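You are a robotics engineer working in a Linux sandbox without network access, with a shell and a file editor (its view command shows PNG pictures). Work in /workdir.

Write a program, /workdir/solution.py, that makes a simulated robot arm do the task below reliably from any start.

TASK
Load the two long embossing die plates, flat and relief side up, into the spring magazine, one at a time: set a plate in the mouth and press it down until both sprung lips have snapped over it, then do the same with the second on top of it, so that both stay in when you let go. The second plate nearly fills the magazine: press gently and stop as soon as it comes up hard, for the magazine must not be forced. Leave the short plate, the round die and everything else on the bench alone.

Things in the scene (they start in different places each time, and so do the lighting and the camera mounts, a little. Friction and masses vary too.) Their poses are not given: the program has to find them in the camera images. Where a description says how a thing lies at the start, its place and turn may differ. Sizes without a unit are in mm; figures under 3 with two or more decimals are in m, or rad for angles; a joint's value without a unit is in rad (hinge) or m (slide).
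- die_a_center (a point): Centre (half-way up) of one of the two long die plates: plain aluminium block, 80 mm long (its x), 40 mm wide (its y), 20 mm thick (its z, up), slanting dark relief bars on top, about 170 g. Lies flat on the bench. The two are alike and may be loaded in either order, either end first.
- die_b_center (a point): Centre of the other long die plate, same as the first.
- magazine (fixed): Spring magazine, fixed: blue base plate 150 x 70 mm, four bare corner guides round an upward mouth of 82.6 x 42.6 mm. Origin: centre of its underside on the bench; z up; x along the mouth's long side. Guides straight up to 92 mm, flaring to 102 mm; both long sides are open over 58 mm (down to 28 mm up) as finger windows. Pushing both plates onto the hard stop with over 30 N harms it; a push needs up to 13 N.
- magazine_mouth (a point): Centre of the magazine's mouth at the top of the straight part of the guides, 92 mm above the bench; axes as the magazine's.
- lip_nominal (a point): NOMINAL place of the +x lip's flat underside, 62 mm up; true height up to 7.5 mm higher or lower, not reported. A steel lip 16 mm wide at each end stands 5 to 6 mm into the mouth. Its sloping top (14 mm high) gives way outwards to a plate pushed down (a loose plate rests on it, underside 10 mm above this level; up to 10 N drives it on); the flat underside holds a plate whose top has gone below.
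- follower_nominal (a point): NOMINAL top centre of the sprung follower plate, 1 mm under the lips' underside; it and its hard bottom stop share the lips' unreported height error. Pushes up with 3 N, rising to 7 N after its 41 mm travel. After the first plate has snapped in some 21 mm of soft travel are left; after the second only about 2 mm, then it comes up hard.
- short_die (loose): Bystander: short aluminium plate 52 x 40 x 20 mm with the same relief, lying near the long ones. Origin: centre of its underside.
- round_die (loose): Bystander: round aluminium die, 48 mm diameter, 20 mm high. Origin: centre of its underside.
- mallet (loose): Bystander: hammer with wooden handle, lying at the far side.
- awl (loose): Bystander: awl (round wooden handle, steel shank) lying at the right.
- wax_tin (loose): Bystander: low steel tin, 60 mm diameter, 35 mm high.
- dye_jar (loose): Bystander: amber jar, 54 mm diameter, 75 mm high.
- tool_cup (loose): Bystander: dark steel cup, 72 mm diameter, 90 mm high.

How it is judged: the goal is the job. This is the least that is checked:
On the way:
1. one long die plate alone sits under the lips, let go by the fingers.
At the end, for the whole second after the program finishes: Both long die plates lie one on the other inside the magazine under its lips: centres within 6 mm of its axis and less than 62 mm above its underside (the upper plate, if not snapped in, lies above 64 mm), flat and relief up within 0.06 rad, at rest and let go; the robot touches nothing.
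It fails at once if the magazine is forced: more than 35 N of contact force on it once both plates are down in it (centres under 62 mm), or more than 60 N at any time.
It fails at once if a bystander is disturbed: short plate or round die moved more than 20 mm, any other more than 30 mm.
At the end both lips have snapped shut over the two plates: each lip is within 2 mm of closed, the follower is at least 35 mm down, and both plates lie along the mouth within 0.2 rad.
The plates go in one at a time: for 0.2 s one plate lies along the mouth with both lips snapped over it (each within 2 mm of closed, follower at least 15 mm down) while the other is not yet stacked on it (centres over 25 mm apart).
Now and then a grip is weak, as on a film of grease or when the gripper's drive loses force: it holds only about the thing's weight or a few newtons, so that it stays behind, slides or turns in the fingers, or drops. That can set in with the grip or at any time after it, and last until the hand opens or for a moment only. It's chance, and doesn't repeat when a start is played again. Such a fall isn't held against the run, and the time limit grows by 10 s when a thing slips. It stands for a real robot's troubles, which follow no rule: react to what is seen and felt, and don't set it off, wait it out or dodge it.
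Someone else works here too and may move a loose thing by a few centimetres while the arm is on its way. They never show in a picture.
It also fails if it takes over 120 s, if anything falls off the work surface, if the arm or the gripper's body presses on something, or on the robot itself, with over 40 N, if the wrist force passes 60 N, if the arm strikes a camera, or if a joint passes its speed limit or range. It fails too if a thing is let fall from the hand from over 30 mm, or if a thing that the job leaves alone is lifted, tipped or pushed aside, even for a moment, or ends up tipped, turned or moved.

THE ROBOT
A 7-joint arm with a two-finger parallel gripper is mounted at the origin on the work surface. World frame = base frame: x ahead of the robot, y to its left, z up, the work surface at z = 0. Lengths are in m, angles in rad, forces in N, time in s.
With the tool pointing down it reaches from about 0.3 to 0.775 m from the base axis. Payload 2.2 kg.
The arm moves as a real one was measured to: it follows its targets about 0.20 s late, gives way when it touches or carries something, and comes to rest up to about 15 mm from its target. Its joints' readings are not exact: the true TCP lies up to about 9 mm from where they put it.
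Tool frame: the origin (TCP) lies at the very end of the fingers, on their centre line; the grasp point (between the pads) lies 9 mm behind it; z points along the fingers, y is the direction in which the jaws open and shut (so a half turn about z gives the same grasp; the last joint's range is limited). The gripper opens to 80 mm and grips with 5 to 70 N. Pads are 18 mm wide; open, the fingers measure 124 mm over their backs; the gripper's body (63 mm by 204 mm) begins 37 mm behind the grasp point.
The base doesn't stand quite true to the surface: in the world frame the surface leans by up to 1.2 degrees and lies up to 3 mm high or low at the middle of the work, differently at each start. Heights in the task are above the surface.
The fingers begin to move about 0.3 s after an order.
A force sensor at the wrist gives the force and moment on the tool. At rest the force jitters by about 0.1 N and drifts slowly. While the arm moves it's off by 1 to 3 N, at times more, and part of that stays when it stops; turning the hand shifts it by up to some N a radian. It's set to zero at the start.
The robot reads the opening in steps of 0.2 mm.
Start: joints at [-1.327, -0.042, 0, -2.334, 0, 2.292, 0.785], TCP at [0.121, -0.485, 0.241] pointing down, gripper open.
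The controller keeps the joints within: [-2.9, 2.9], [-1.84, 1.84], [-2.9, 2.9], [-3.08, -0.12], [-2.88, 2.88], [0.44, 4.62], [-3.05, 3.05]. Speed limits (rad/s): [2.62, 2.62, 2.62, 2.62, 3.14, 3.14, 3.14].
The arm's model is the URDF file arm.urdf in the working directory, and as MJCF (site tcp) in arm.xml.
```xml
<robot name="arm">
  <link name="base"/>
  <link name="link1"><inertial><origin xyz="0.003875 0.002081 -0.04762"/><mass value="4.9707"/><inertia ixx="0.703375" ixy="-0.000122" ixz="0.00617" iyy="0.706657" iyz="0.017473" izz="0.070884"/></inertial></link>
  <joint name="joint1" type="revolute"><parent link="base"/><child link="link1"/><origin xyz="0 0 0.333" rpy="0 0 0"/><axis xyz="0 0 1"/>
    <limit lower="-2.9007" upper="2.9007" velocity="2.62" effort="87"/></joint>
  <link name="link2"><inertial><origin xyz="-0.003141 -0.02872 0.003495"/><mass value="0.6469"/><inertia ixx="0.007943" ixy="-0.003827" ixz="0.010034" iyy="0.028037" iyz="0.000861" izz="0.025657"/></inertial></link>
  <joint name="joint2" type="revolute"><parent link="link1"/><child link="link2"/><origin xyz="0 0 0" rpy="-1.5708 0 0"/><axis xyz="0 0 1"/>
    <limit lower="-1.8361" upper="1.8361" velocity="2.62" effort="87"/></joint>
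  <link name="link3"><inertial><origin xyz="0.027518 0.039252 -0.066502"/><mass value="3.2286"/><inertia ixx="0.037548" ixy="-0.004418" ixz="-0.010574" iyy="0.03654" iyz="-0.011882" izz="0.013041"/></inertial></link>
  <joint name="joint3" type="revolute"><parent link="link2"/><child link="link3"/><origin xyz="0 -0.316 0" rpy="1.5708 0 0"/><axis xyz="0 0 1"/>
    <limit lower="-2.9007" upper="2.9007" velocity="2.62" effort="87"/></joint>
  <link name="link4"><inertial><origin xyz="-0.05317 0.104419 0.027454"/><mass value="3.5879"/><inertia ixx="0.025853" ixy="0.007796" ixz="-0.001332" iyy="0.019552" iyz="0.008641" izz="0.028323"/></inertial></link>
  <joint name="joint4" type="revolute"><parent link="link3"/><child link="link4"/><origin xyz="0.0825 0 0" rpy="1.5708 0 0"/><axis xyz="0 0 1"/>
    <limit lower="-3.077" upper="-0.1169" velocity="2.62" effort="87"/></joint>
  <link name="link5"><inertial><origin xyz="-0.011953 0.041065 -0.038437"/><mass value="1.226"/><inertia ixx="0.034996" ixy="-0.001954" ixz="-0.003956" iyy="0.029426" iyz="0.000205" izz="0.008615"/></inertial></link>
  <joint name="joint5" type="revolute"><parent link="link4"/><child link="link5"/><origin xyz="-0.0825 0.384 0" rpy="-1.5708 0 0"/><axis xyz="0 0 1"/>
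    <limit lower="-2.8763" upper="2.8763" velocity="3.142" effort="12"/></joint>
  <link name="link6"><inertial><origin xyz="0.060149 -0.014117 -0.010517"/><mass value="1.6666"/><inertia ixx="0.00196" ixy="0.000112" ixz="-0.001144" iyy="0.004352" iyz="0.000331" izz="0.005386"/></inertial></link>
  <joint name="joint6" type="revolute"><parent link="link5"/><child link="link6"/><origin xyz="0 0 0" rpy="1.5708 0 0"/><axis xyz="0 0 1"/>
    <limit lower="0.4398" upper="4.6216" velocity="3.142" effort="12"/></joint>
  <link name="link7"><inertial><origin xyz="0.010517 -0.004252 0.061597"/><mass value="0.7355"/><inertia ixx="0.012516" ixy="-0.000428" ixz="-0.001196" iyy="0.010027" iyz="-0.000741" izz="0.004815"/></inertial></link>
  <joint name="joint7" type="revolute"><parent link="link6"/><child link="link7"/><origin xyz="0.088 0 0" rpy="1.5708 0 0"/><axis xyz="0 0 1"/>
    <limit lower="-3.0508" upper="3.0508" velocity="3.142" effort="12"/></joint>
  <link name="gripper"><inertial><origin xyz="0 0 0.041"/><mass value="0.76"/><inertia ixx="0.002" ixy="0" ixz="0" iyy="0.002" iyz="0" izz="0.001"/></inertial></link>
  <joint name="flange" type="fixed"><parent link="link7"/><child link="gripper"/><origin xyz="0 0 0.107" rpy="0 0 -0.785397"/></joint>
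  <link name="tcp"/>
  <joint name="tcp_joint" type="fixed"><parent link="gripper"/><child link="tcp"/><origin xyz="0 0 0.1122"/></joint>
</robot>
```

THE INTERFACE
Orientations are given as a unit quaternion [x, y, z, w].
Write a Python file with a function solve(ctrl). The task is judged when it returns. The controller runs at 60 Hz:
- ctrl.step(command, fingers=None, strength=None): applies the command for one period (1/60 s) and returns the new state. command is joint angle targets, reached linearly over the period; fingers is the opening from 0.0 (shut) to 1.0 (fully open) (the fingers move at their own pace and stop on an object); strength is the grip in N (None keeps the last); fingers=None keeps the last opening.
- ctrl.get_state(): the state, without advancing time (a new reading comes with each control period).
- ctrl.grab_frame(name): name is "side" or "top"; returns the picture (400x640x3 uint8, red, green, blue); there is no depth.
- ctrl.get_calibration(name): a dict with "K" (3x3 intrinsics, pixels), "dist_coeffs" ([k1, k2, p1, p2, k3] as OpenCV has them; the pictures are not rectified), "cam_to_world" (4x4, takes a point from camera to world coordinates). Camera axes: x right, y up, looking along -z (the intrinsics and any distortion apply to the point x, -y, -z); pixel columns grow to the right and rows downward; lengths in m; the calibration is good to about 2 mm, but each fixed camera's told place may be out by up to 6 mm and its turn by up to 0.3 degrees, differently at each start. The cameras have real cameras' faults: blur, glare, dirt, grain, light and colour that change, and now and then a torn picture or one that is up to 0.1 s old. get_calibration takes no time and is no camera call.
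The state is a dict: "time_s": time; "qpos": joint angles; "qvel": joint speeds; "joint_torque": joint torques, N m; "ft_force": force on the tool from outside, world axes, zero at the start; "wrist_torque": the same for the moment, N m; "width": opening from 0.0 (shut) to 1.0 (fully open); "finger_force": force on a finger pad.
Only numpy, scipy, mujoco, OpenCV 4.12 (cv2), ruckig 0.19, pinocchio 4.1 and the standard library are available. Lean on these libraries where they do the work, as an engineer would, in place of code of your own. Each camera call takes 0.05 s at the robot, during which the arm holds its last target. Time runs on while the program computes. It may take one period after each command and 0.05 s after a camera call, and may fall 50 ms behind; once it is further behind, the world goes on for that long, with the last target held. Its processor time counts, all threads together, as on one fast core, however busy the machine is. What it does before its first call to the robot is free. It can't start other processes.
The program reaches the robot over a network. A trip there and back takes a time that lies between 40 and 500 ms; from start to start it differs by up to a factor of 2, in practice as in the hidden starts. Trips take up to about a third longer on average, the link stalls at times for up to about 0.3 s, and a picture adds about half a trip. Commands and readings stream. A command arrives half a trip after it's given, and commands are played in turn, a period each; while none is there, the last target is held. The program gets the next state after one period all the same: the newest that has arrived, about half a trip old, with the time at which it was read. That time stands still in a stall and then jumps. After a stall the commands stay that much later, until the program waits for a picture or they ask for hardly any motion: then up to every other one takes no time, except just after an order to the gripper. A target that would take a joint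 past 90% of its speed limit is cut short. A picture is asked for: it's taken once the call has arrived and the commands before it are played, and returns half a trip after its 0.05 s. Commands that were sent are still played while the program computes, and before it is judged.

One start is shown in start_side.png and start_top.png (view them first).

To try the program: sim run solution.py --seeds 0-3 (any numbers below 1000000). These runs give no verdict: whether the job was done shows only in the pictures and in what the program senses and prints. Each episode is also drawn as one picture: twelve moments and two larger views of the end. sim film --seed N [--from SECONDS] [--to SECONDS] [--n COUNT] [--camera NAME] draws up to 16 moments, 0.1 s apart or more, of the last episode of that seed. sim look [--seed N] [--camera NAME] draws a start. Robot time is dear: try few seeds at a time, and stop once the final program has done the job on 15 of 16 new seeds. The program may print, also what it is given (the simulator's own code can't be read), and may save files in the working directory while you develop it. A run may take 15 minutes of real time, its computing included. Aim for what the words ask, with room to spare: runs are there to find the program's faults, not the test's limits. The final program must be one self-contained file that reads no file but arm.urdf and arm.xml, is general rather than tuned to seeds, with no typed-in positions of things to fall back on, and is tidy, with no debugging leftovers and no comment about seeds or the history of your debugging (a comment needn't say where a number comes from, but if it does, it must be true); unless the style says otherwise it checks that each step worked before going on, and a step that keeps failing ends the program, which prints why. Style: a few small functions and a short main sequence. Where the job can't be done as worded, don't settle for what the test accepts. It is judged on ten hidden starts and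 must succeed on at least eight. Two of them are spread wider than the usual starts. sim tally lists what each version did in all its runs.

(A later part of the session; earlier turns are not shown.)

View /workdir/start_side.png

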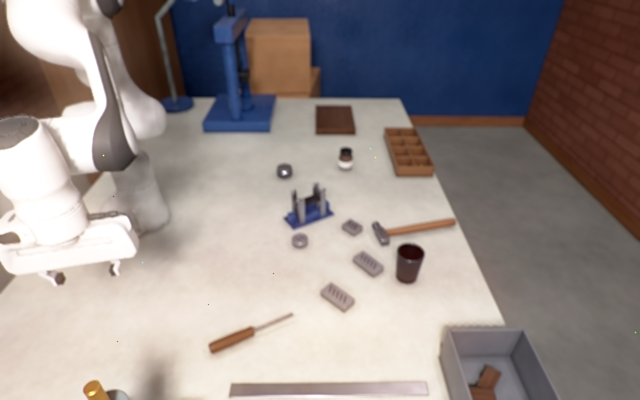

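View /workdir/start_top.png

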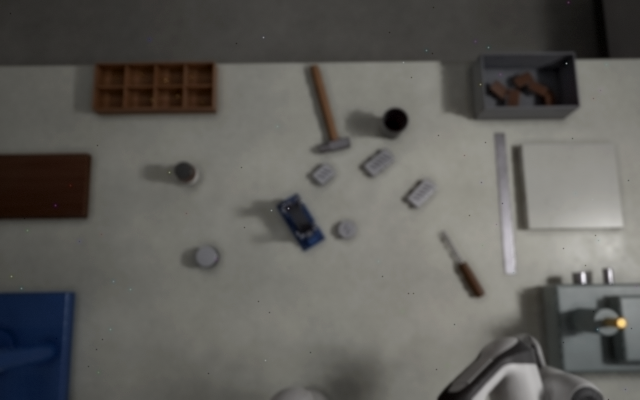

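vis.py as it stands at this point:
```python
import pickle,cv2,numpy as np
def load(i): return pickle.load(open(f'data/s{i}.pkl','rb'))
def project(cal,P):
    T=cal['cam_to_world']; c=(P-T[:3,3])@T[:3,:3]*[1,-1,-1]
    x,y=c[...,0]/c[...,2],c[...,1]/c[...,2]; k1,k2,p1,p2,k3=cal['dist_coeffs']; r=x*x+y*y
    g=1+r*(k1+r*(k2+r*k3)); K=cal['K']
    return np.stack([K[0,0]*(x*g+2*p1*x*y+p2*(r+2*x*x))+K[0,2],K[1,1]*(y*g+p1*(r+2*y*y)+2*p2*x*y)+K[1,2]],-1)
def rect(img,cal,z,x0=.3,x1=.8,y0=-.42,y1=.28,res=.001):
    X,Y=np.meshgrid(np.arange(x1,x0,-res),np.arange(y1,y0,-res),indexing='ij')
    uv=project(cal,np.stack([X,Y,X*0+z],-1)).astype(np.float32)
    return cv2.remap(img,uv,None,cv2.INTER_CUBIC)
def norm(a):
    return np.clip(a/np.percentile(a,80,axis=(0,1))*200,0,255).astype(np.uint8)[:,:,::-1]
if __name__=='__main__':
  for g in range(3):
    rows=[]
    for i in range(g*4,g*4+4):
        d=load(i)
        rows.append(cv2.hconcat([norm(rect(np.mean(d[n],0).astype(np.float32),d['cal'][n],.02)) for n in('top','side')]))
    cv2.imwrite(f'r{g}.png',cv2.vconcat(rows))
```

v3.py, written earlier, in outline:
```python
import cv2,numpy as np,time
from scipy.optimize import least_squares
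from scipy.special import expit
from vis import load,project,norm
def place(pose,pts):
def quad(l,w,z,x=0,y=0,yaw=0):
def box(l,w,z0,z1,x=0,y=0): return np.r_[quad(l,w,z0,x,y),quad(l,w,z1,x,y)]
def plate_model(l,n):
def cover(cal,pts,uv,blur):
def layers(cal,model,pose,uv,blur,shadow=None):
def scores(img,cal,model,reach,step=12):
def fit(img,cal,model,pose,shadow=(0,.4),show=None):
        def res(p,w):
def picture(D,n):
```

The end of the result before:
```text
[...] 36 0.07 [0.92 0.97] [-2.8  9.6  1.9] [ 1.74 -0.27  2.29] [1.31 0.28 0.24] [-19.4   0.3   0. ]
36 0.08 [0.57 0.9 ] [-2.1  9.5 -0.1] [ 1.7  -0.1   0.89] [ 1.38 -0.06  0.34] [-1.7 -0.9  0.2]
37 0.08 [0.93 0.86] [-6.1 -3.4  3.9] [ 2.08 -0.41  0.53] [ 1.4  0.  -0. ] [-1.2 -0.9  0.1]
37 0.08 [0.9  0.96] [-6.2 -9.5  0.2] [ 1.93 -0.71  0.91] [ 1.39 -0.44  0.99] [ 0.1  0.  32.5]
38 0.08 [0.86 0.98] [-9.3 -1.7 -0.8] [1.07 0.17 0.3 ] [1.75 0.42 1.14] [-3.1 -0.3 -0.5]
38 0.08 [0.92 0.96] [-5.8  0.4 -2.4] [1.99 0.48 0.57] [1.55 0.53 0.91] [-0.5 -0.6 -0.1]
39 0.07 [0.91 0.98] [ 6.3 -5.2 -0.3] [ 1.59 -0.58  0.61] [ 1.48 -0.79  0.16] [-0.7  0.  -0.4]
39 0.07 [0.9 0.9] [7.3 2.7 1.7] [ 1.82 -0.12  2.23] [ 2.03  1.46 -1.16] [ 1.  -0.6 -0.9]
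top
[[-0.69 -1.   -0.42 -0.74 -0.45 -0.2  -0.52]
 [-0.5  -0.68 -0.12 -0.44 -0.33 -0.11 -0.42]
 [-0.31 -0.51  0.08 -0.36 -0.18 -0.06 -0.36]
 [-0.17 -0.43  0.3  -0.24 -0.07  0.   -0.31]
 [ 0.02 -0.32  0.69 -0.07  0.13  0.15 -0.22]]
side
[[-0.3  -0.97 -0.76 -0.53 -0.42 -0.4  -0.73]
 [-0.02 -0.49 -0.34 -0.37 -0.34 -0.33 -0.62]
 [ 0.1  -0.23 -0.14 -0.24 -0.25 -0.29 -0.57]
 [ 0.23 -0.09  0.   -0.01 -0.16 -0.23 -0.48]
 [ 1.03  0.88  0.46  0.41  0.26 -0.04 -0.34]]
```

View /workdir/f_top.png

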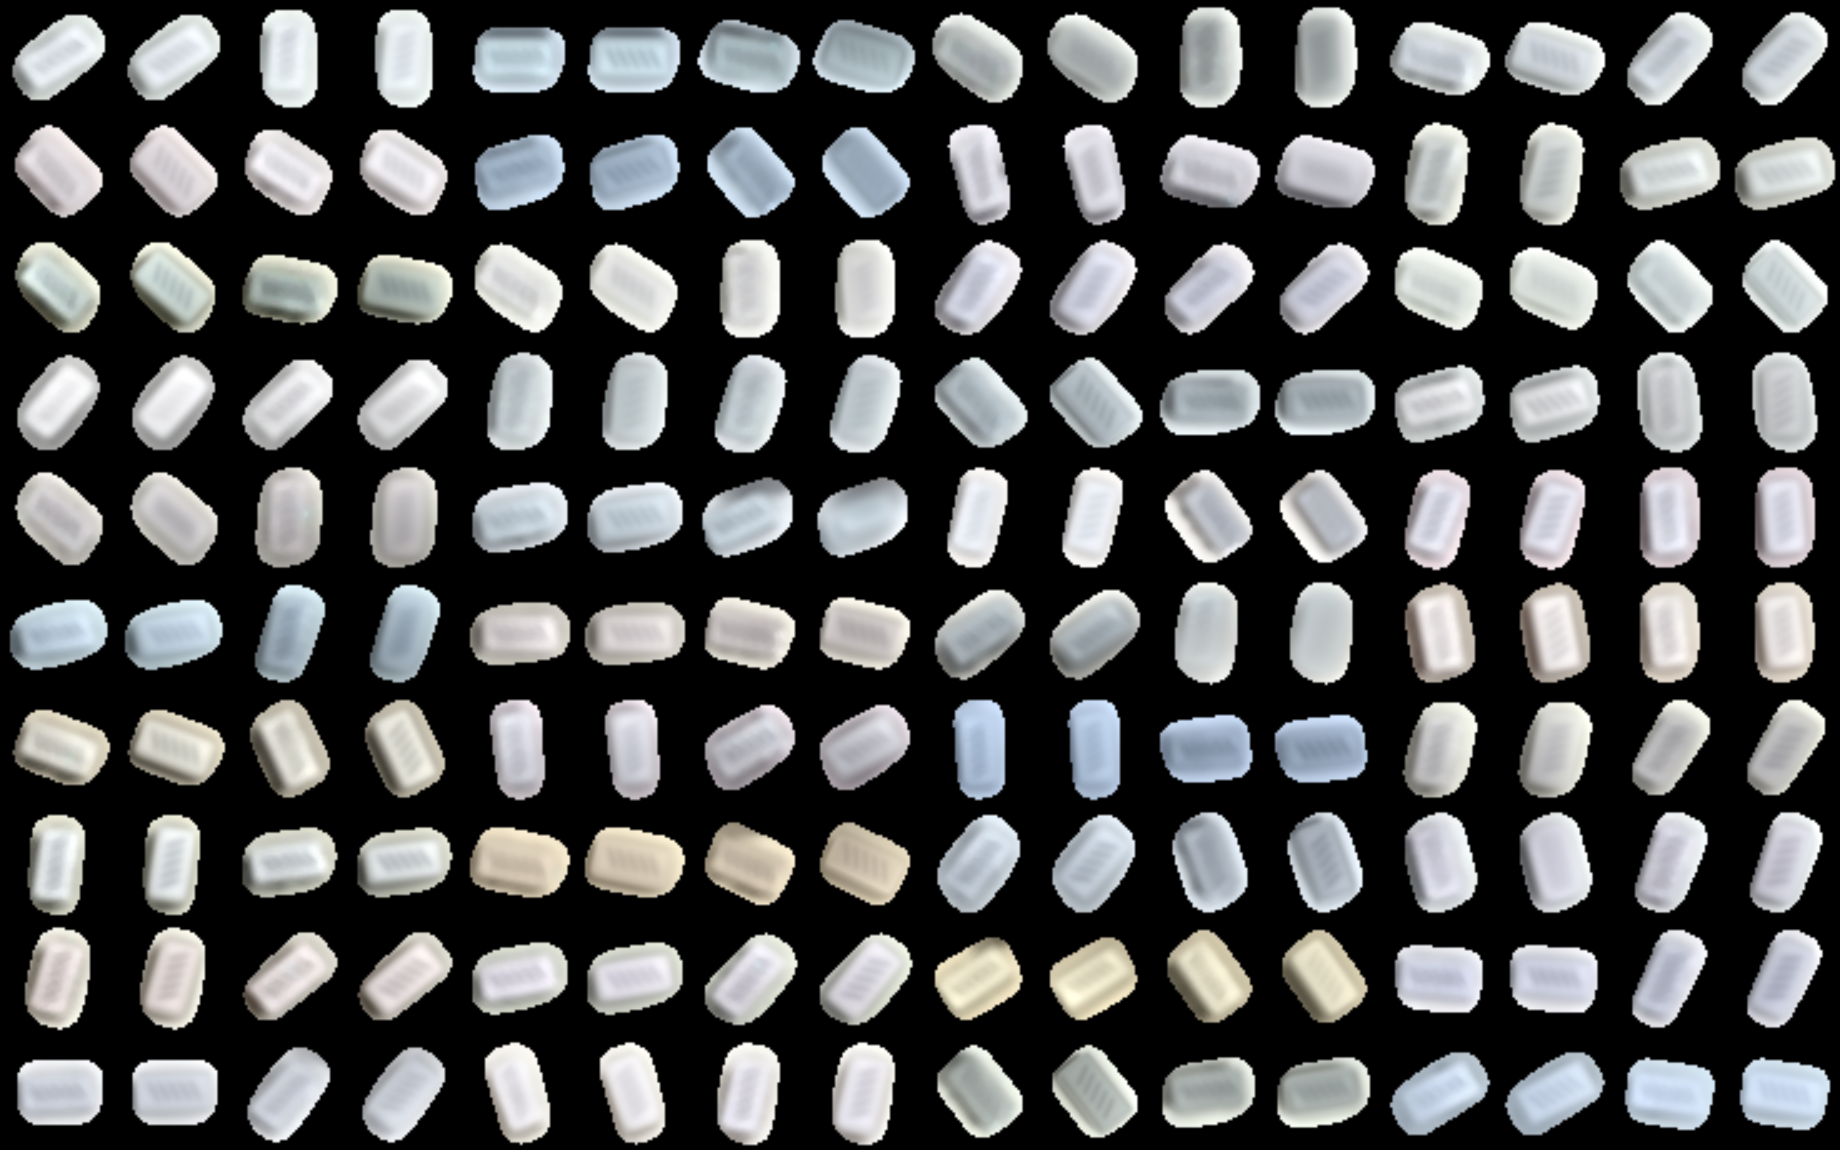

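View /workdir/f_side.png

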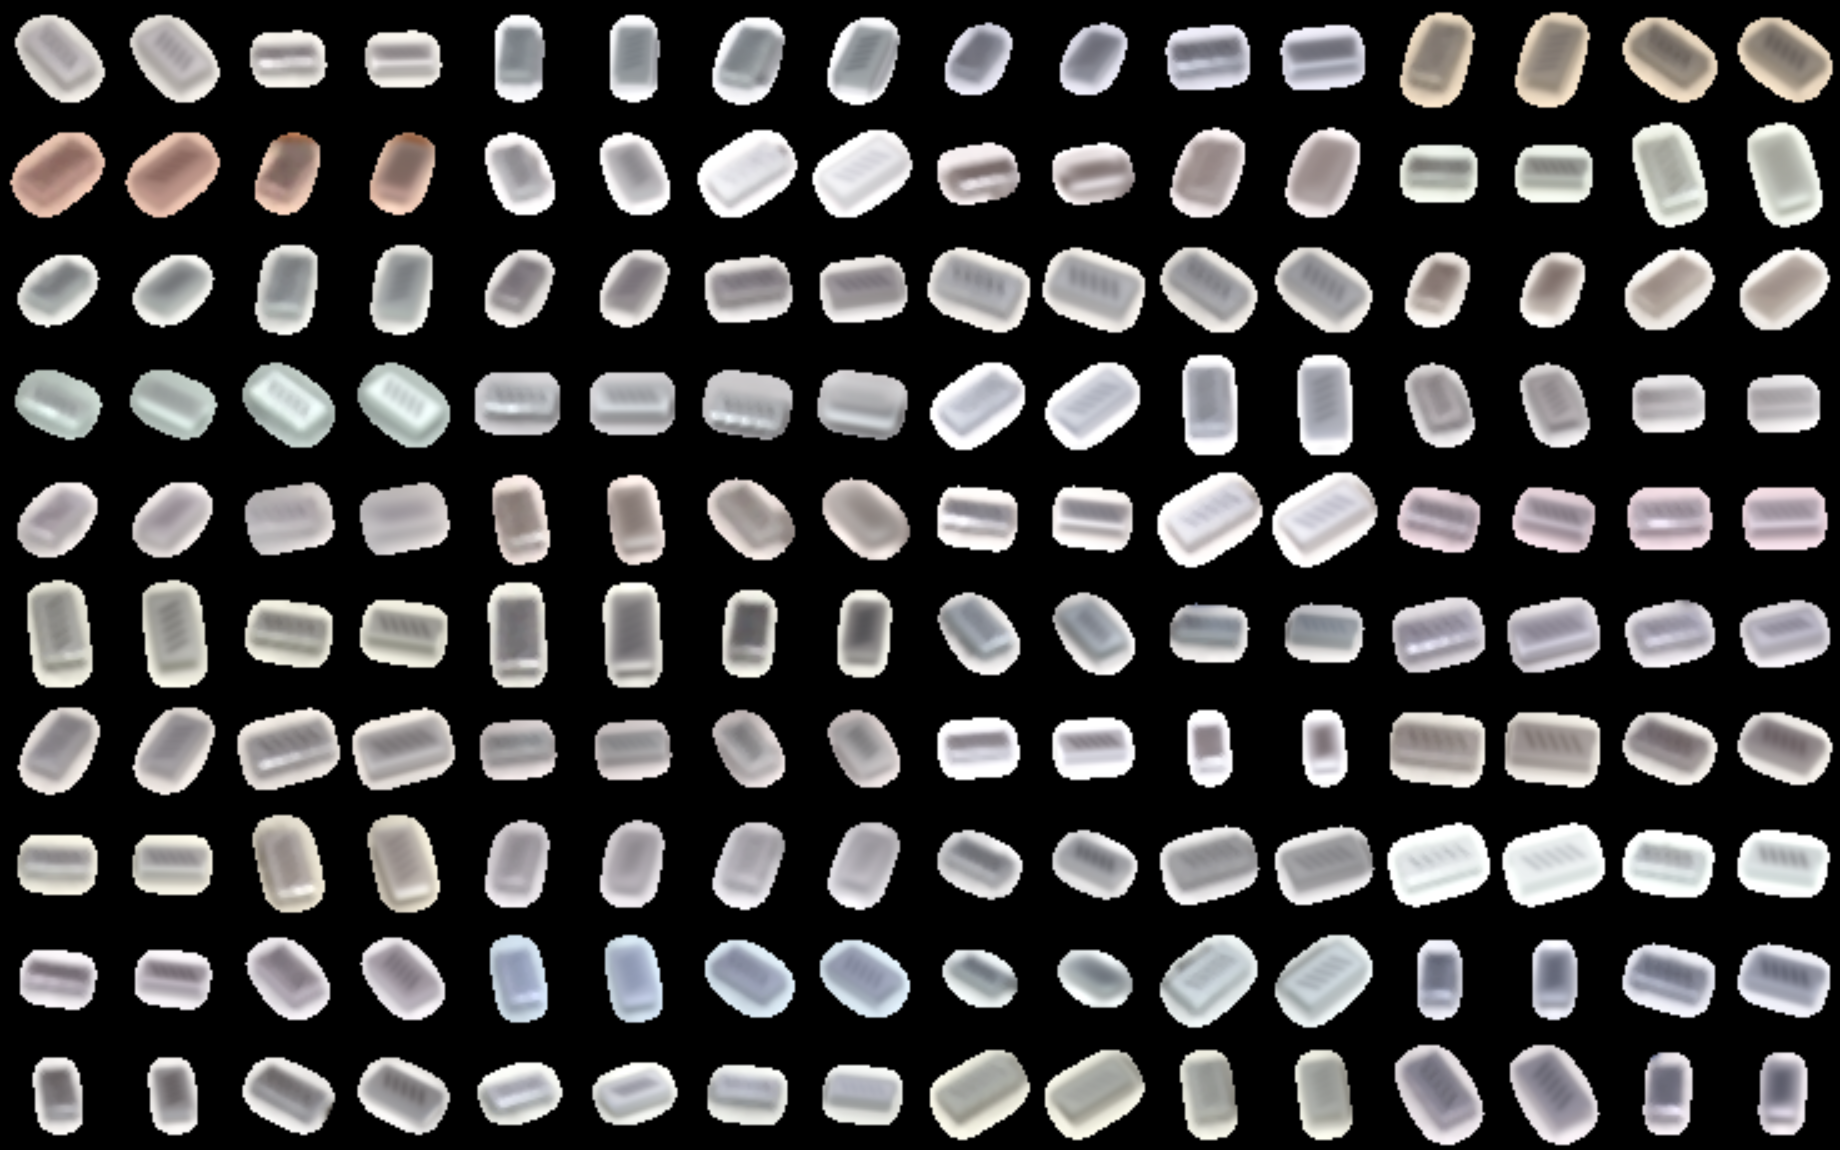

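```bash
cd /workdir; cat > v6.py <<'E'
import cv2,numpy as np,time,pickle,sys
from scipy.optimize import least_squares
from vis import load,project,norm
from v3 import place,quad,box,cover
cv2.setNumThreads(1)
def picture(D,n):
    a=np.mean(D[n][:3],0).astype(np.float32).mean(2);m=cv2.medianBlur(a,3)
    d=a-m; iso=np.abs(d)>12+3*cv2.medianBlur(np.abs(d),3)
    return np.where(iso,m,a)
O=dict(pitch=.0115,bl=.025,bw=.003,ba=2.05,bz=.021,hp=2.,lp=.5,low=.006,pad=.010,ch=0.,shadow=1,cauchy=2.5,blur=1.3)
def plate_model(O,l=.08,n=5):
    m=[[box(l,.04,0,.02)],[box(l,.04,O['low'],.02)],[box(l,0,0,.02,0,s*.02) for s in(1,-1)],[quad(l,.04,.02)]]
    if O['ch']: m+=[[quad(l-2*O['ch'],.04-2*O['ch'],.02)]]
    return m+[[quad(O['bl'],O['bw'],O['bz'],(i-(n-1)/2)*O['pitch'],0,O['ba']) for i in range(n)]]
def layers(cal,model,p,uv,O):
    body=place(p,model[0][0]);f=uv.reshape(-1,2)
    cols=[cover(cal,body*[1,1,0],f,3)]
    if O['shadow']: cols.append(cover(cal,body*[1,1,0]+body[:,2:]*[p[4],p[5],0],f,.8))
    for parts in model:
        m=np.minimum(sum(cover(cal,place(p,x),f,.5) for x in parts),1)
        cols=[c*(1-m) for c in cols]+[m]
    return cv2.GaussianBlur(np.stack(cols,-1).reshape(*uv.shape[:2],-1),(11,11),abs(p[3])+1e-3)
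def hp(a,O): return cv2.GaussianBlur(a,(0,0),O['lp'])-cv2.GaussianBlur(a,(0,0),O['hp'])
def fit(img,cal,model,pose,O,show=None,shadow=(0,.6)):
    p=np.r_[pose[:3],O['blur'],shadow]; sc=np.array([.002,.002,.04,.2,.2,.2]);pr=p.copy()
    h=project(cal,place(p,model[0][0]));lo=h.min(0).astype(int)-8;hi=h.max(0).astype(int)+10
    uv=np.mgrid[lo[1]:hi[1],lo[0]:hi[0]][::-1].transpose(1,2,0).astype(np.float32)
    Y=hp(img[lo[1]:hi[1],lo[0]:hi[0]],O).ravel()
    w0=cover(cal,place(p,box(.08+2*O['pad'],.04+2*O['pad'],0,.02)),uv.reshape(-1,2),1);w=w0
    Y=Y/np.linalg.norm(Y*w0)
    def res(p,w):
        A=hp(layers(cal,model,p,uv,O),O).reshape(len(Y),-1);B=A*w[:,None]
        return Y-A@np.linalg.solve(B.T@B+1e-3*np.eye(B.shape[1]),B.T@(Y*w))
    for rnd in range(2):
        p0=p.copy()
        s=least_squares(lambda d:np.r_[res(p0+(d-1)*sc,w)*w,.06*(p0+(d-1)*sc-pr)[3:]],np.ones(6),diff_step=.03,max_nfev=8,ftol=3e-3); p=p0+(s.x-1)*sc
        e=res(p,w); w=w0/np.sqrt(1+(e/(O['cauchy']*np.median(abs(e[w0>.5]))))**2)
    if show is not None:
        c=np.float32((h.mean(0)-lo));k=110/abs(Y*w0).max()
        show.append(np.hstack([cv2.getRectSubPix((128+k*a*w0).reshape(uv.shape[:2]).astype(np.float32),(46,46),tuple(map(float,c))) for a in(Y,Y-e)]))
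    return p,1-((e*w0)**2).sum()
LAB=pickle.load(open('lab.pkl','rb'));DATA={}
for i in range(40):
    D=load(i);DATA[i]=({n:picture(D,n) for n in('top','side')},D['cal'])
def one(a):
    i,O,show=a;im,cal=DATA[i];M=plate_model(O);out=[];sh=[[],[]]
    for a,b in LAB[i]:
        a,qa=fit(im['top'],cal['top'],M,a,O,sh[0]);b,qb=fit(im['side'],cal['side'],M,b,O,sh[1]);out.append(np.r_[a,b,qa,qb])
    return np.array(out),sh
def ev(pool,show=False,**k):
    o={**O,**k};r=pool.map(one,[(i,o,show) for i in range(40)]);R=np.array([x[0] for x in r]);d=(R[...,6:9]-R[...,:3])*[1e3,1e3,57.3]
    dd=d[:,0]-d[:,1]
    print(k,'q',R[...,12:].mean((0,1)).round(3),'yaw mean %.2f med %.2f p90 %.2f'%(d[...,2].mean(),np.median(abs(d[...,2])),np.percentile(abs(d[...,2]),90)),'dx',np.percentile(abs(dd[:,0]),[50,90]).round(1),'dy',np.percentile(abs(dd[:,1]),[50,90]).round(1),'blur',np.median(R[...,[3,9]],axis=(0,1)).round(2),flush=True)
    if show:
        for c,n in enumerate(('top','side')):
            T=[cv2.resize(s.clip(0,255).astype(np.uint8),None,fx=2.5,fy=2.5,interpolation=cv2.INTER_CUBIC) for x in r for s in x[1][c]]
            cv2.imwrite(f'f_{n}.png',cv2.vconcat([cv2.hconcat(T[r*8:r*8+8]) for r in range(10)]))
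    return R
if __name__=='__main__':
    from multiprocessing import Pool
    pool=Pool(4);ev(pool,True)
    for k,vs in dict(pitch=[.011,.012],bl=[.022,.028],ba=[1.97,2.13],bz=[.02,.022],hp=[1.3,3],low=[.003,.01],ch=[.003],shadow=[0]).items():
        for v in vs: ev(pool,**{k:v})
E
OMP_NUM_THREADS=1 python3 v6.py
```

View /workdir/f_top.png

View /workdir/f_side.png

```text
{} q [0.893 0.813] yaw mean 0.57 med 1.01 p90 2.63 dx [1.4 4.4] dy [2.4 9. ] blur [1.63 1.22]
{'pitch': 0.011} q [0.886 0.805] yaw mean 0.57 med 0.99 p90 3.00 dx [1.5 3.5] dy [3.1 9.2] blur [1.61 1.24]
{'pitch': 0.012} q [0.898 0.817] yaw mean 0.59 med 1.01 p90 2.14 dx [1.3 4.5] dy [2.7 9.1] blur [1.67 1.23]
{'bl': 0.022} q [0.9   0.812] yaw mean 0.66 med 0.91 p90 2.58 dx [1.5 4.3] dy [2.6 8.7] blur [1.6  1.23]
{'bl': 0.028} q [0.884 0.81 ] yaw mean 0.54 med 1.01 p90 2.28 dx [1.5 3.4] dy [2.8 8.9] blur [1.64 1.24]
{'ba': 1.97} q [0.889 0.812] yaw mean 0.60 med 1.06 p90 2.48 dx [1.5 3.2] dy [2.7 8.9] blur [1.65 1.24]
{'ba': 2.13} q [0.898 0.812] yaw mean 0.56 med 0.96 p90 2.32 dx [1.4 4.5] dy [2.9 8.7] blur [1.61 1.22]
{'bz': 0.02} q [0.896 0.815] yaw mean 0.54 med 1.01 p90 2.26 dx [1.5 4.5] dy [2.9 8.7] blur [1.63 1.24]
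{'bz': 0.022} q [0.893 0.811] yaw mean 0.55 med 1.00 p90 2.87 dx [1.3 4.5] dy [2.4 9.2] blur [1.63 1.23]
{'hp': 1.3} q [0.845 0.751] yaw mean 0.59 med 0.88 p90 2.33 dx [1.6 4.2] dy [3.5 8.7] blur [1.65 1.2 ]
{'hp': 3} q [0.913 0.859] yaw mean 0.67 med 0.98 p90 2.76 dx [1.6 3.6] dy [2.7 6.6] blur [1.59 1.29]
{'low': 0.003} q [0.895 0.803] yaw mean 0.59 med 0.88 p90 2.37 dx [1.5 4.4] dy [ 3.7 10. ] blur [1.63 1.23]
{'low': 0.01} q [0.894 0.824] yaw mean 0.59 med 0.82 p90 2.14 dx [1.4 4.5] dy [2.9 6.4] blur [1.64 1.26]
{'ch': 0.003} q [0.897 0.826] yaw mean 0.57 med 0.83 p90 2.13 dx [1.2 4.3] dy [2.6 7.6] blur [1.63 1.16]
{'shadow': 0} q [0.726 0.765] yaw mean 0.63 med 1.31 p90 3.56 dx [1.7 6.2] dy [ 3.4 10. ] blur [1.67 1.14]
```

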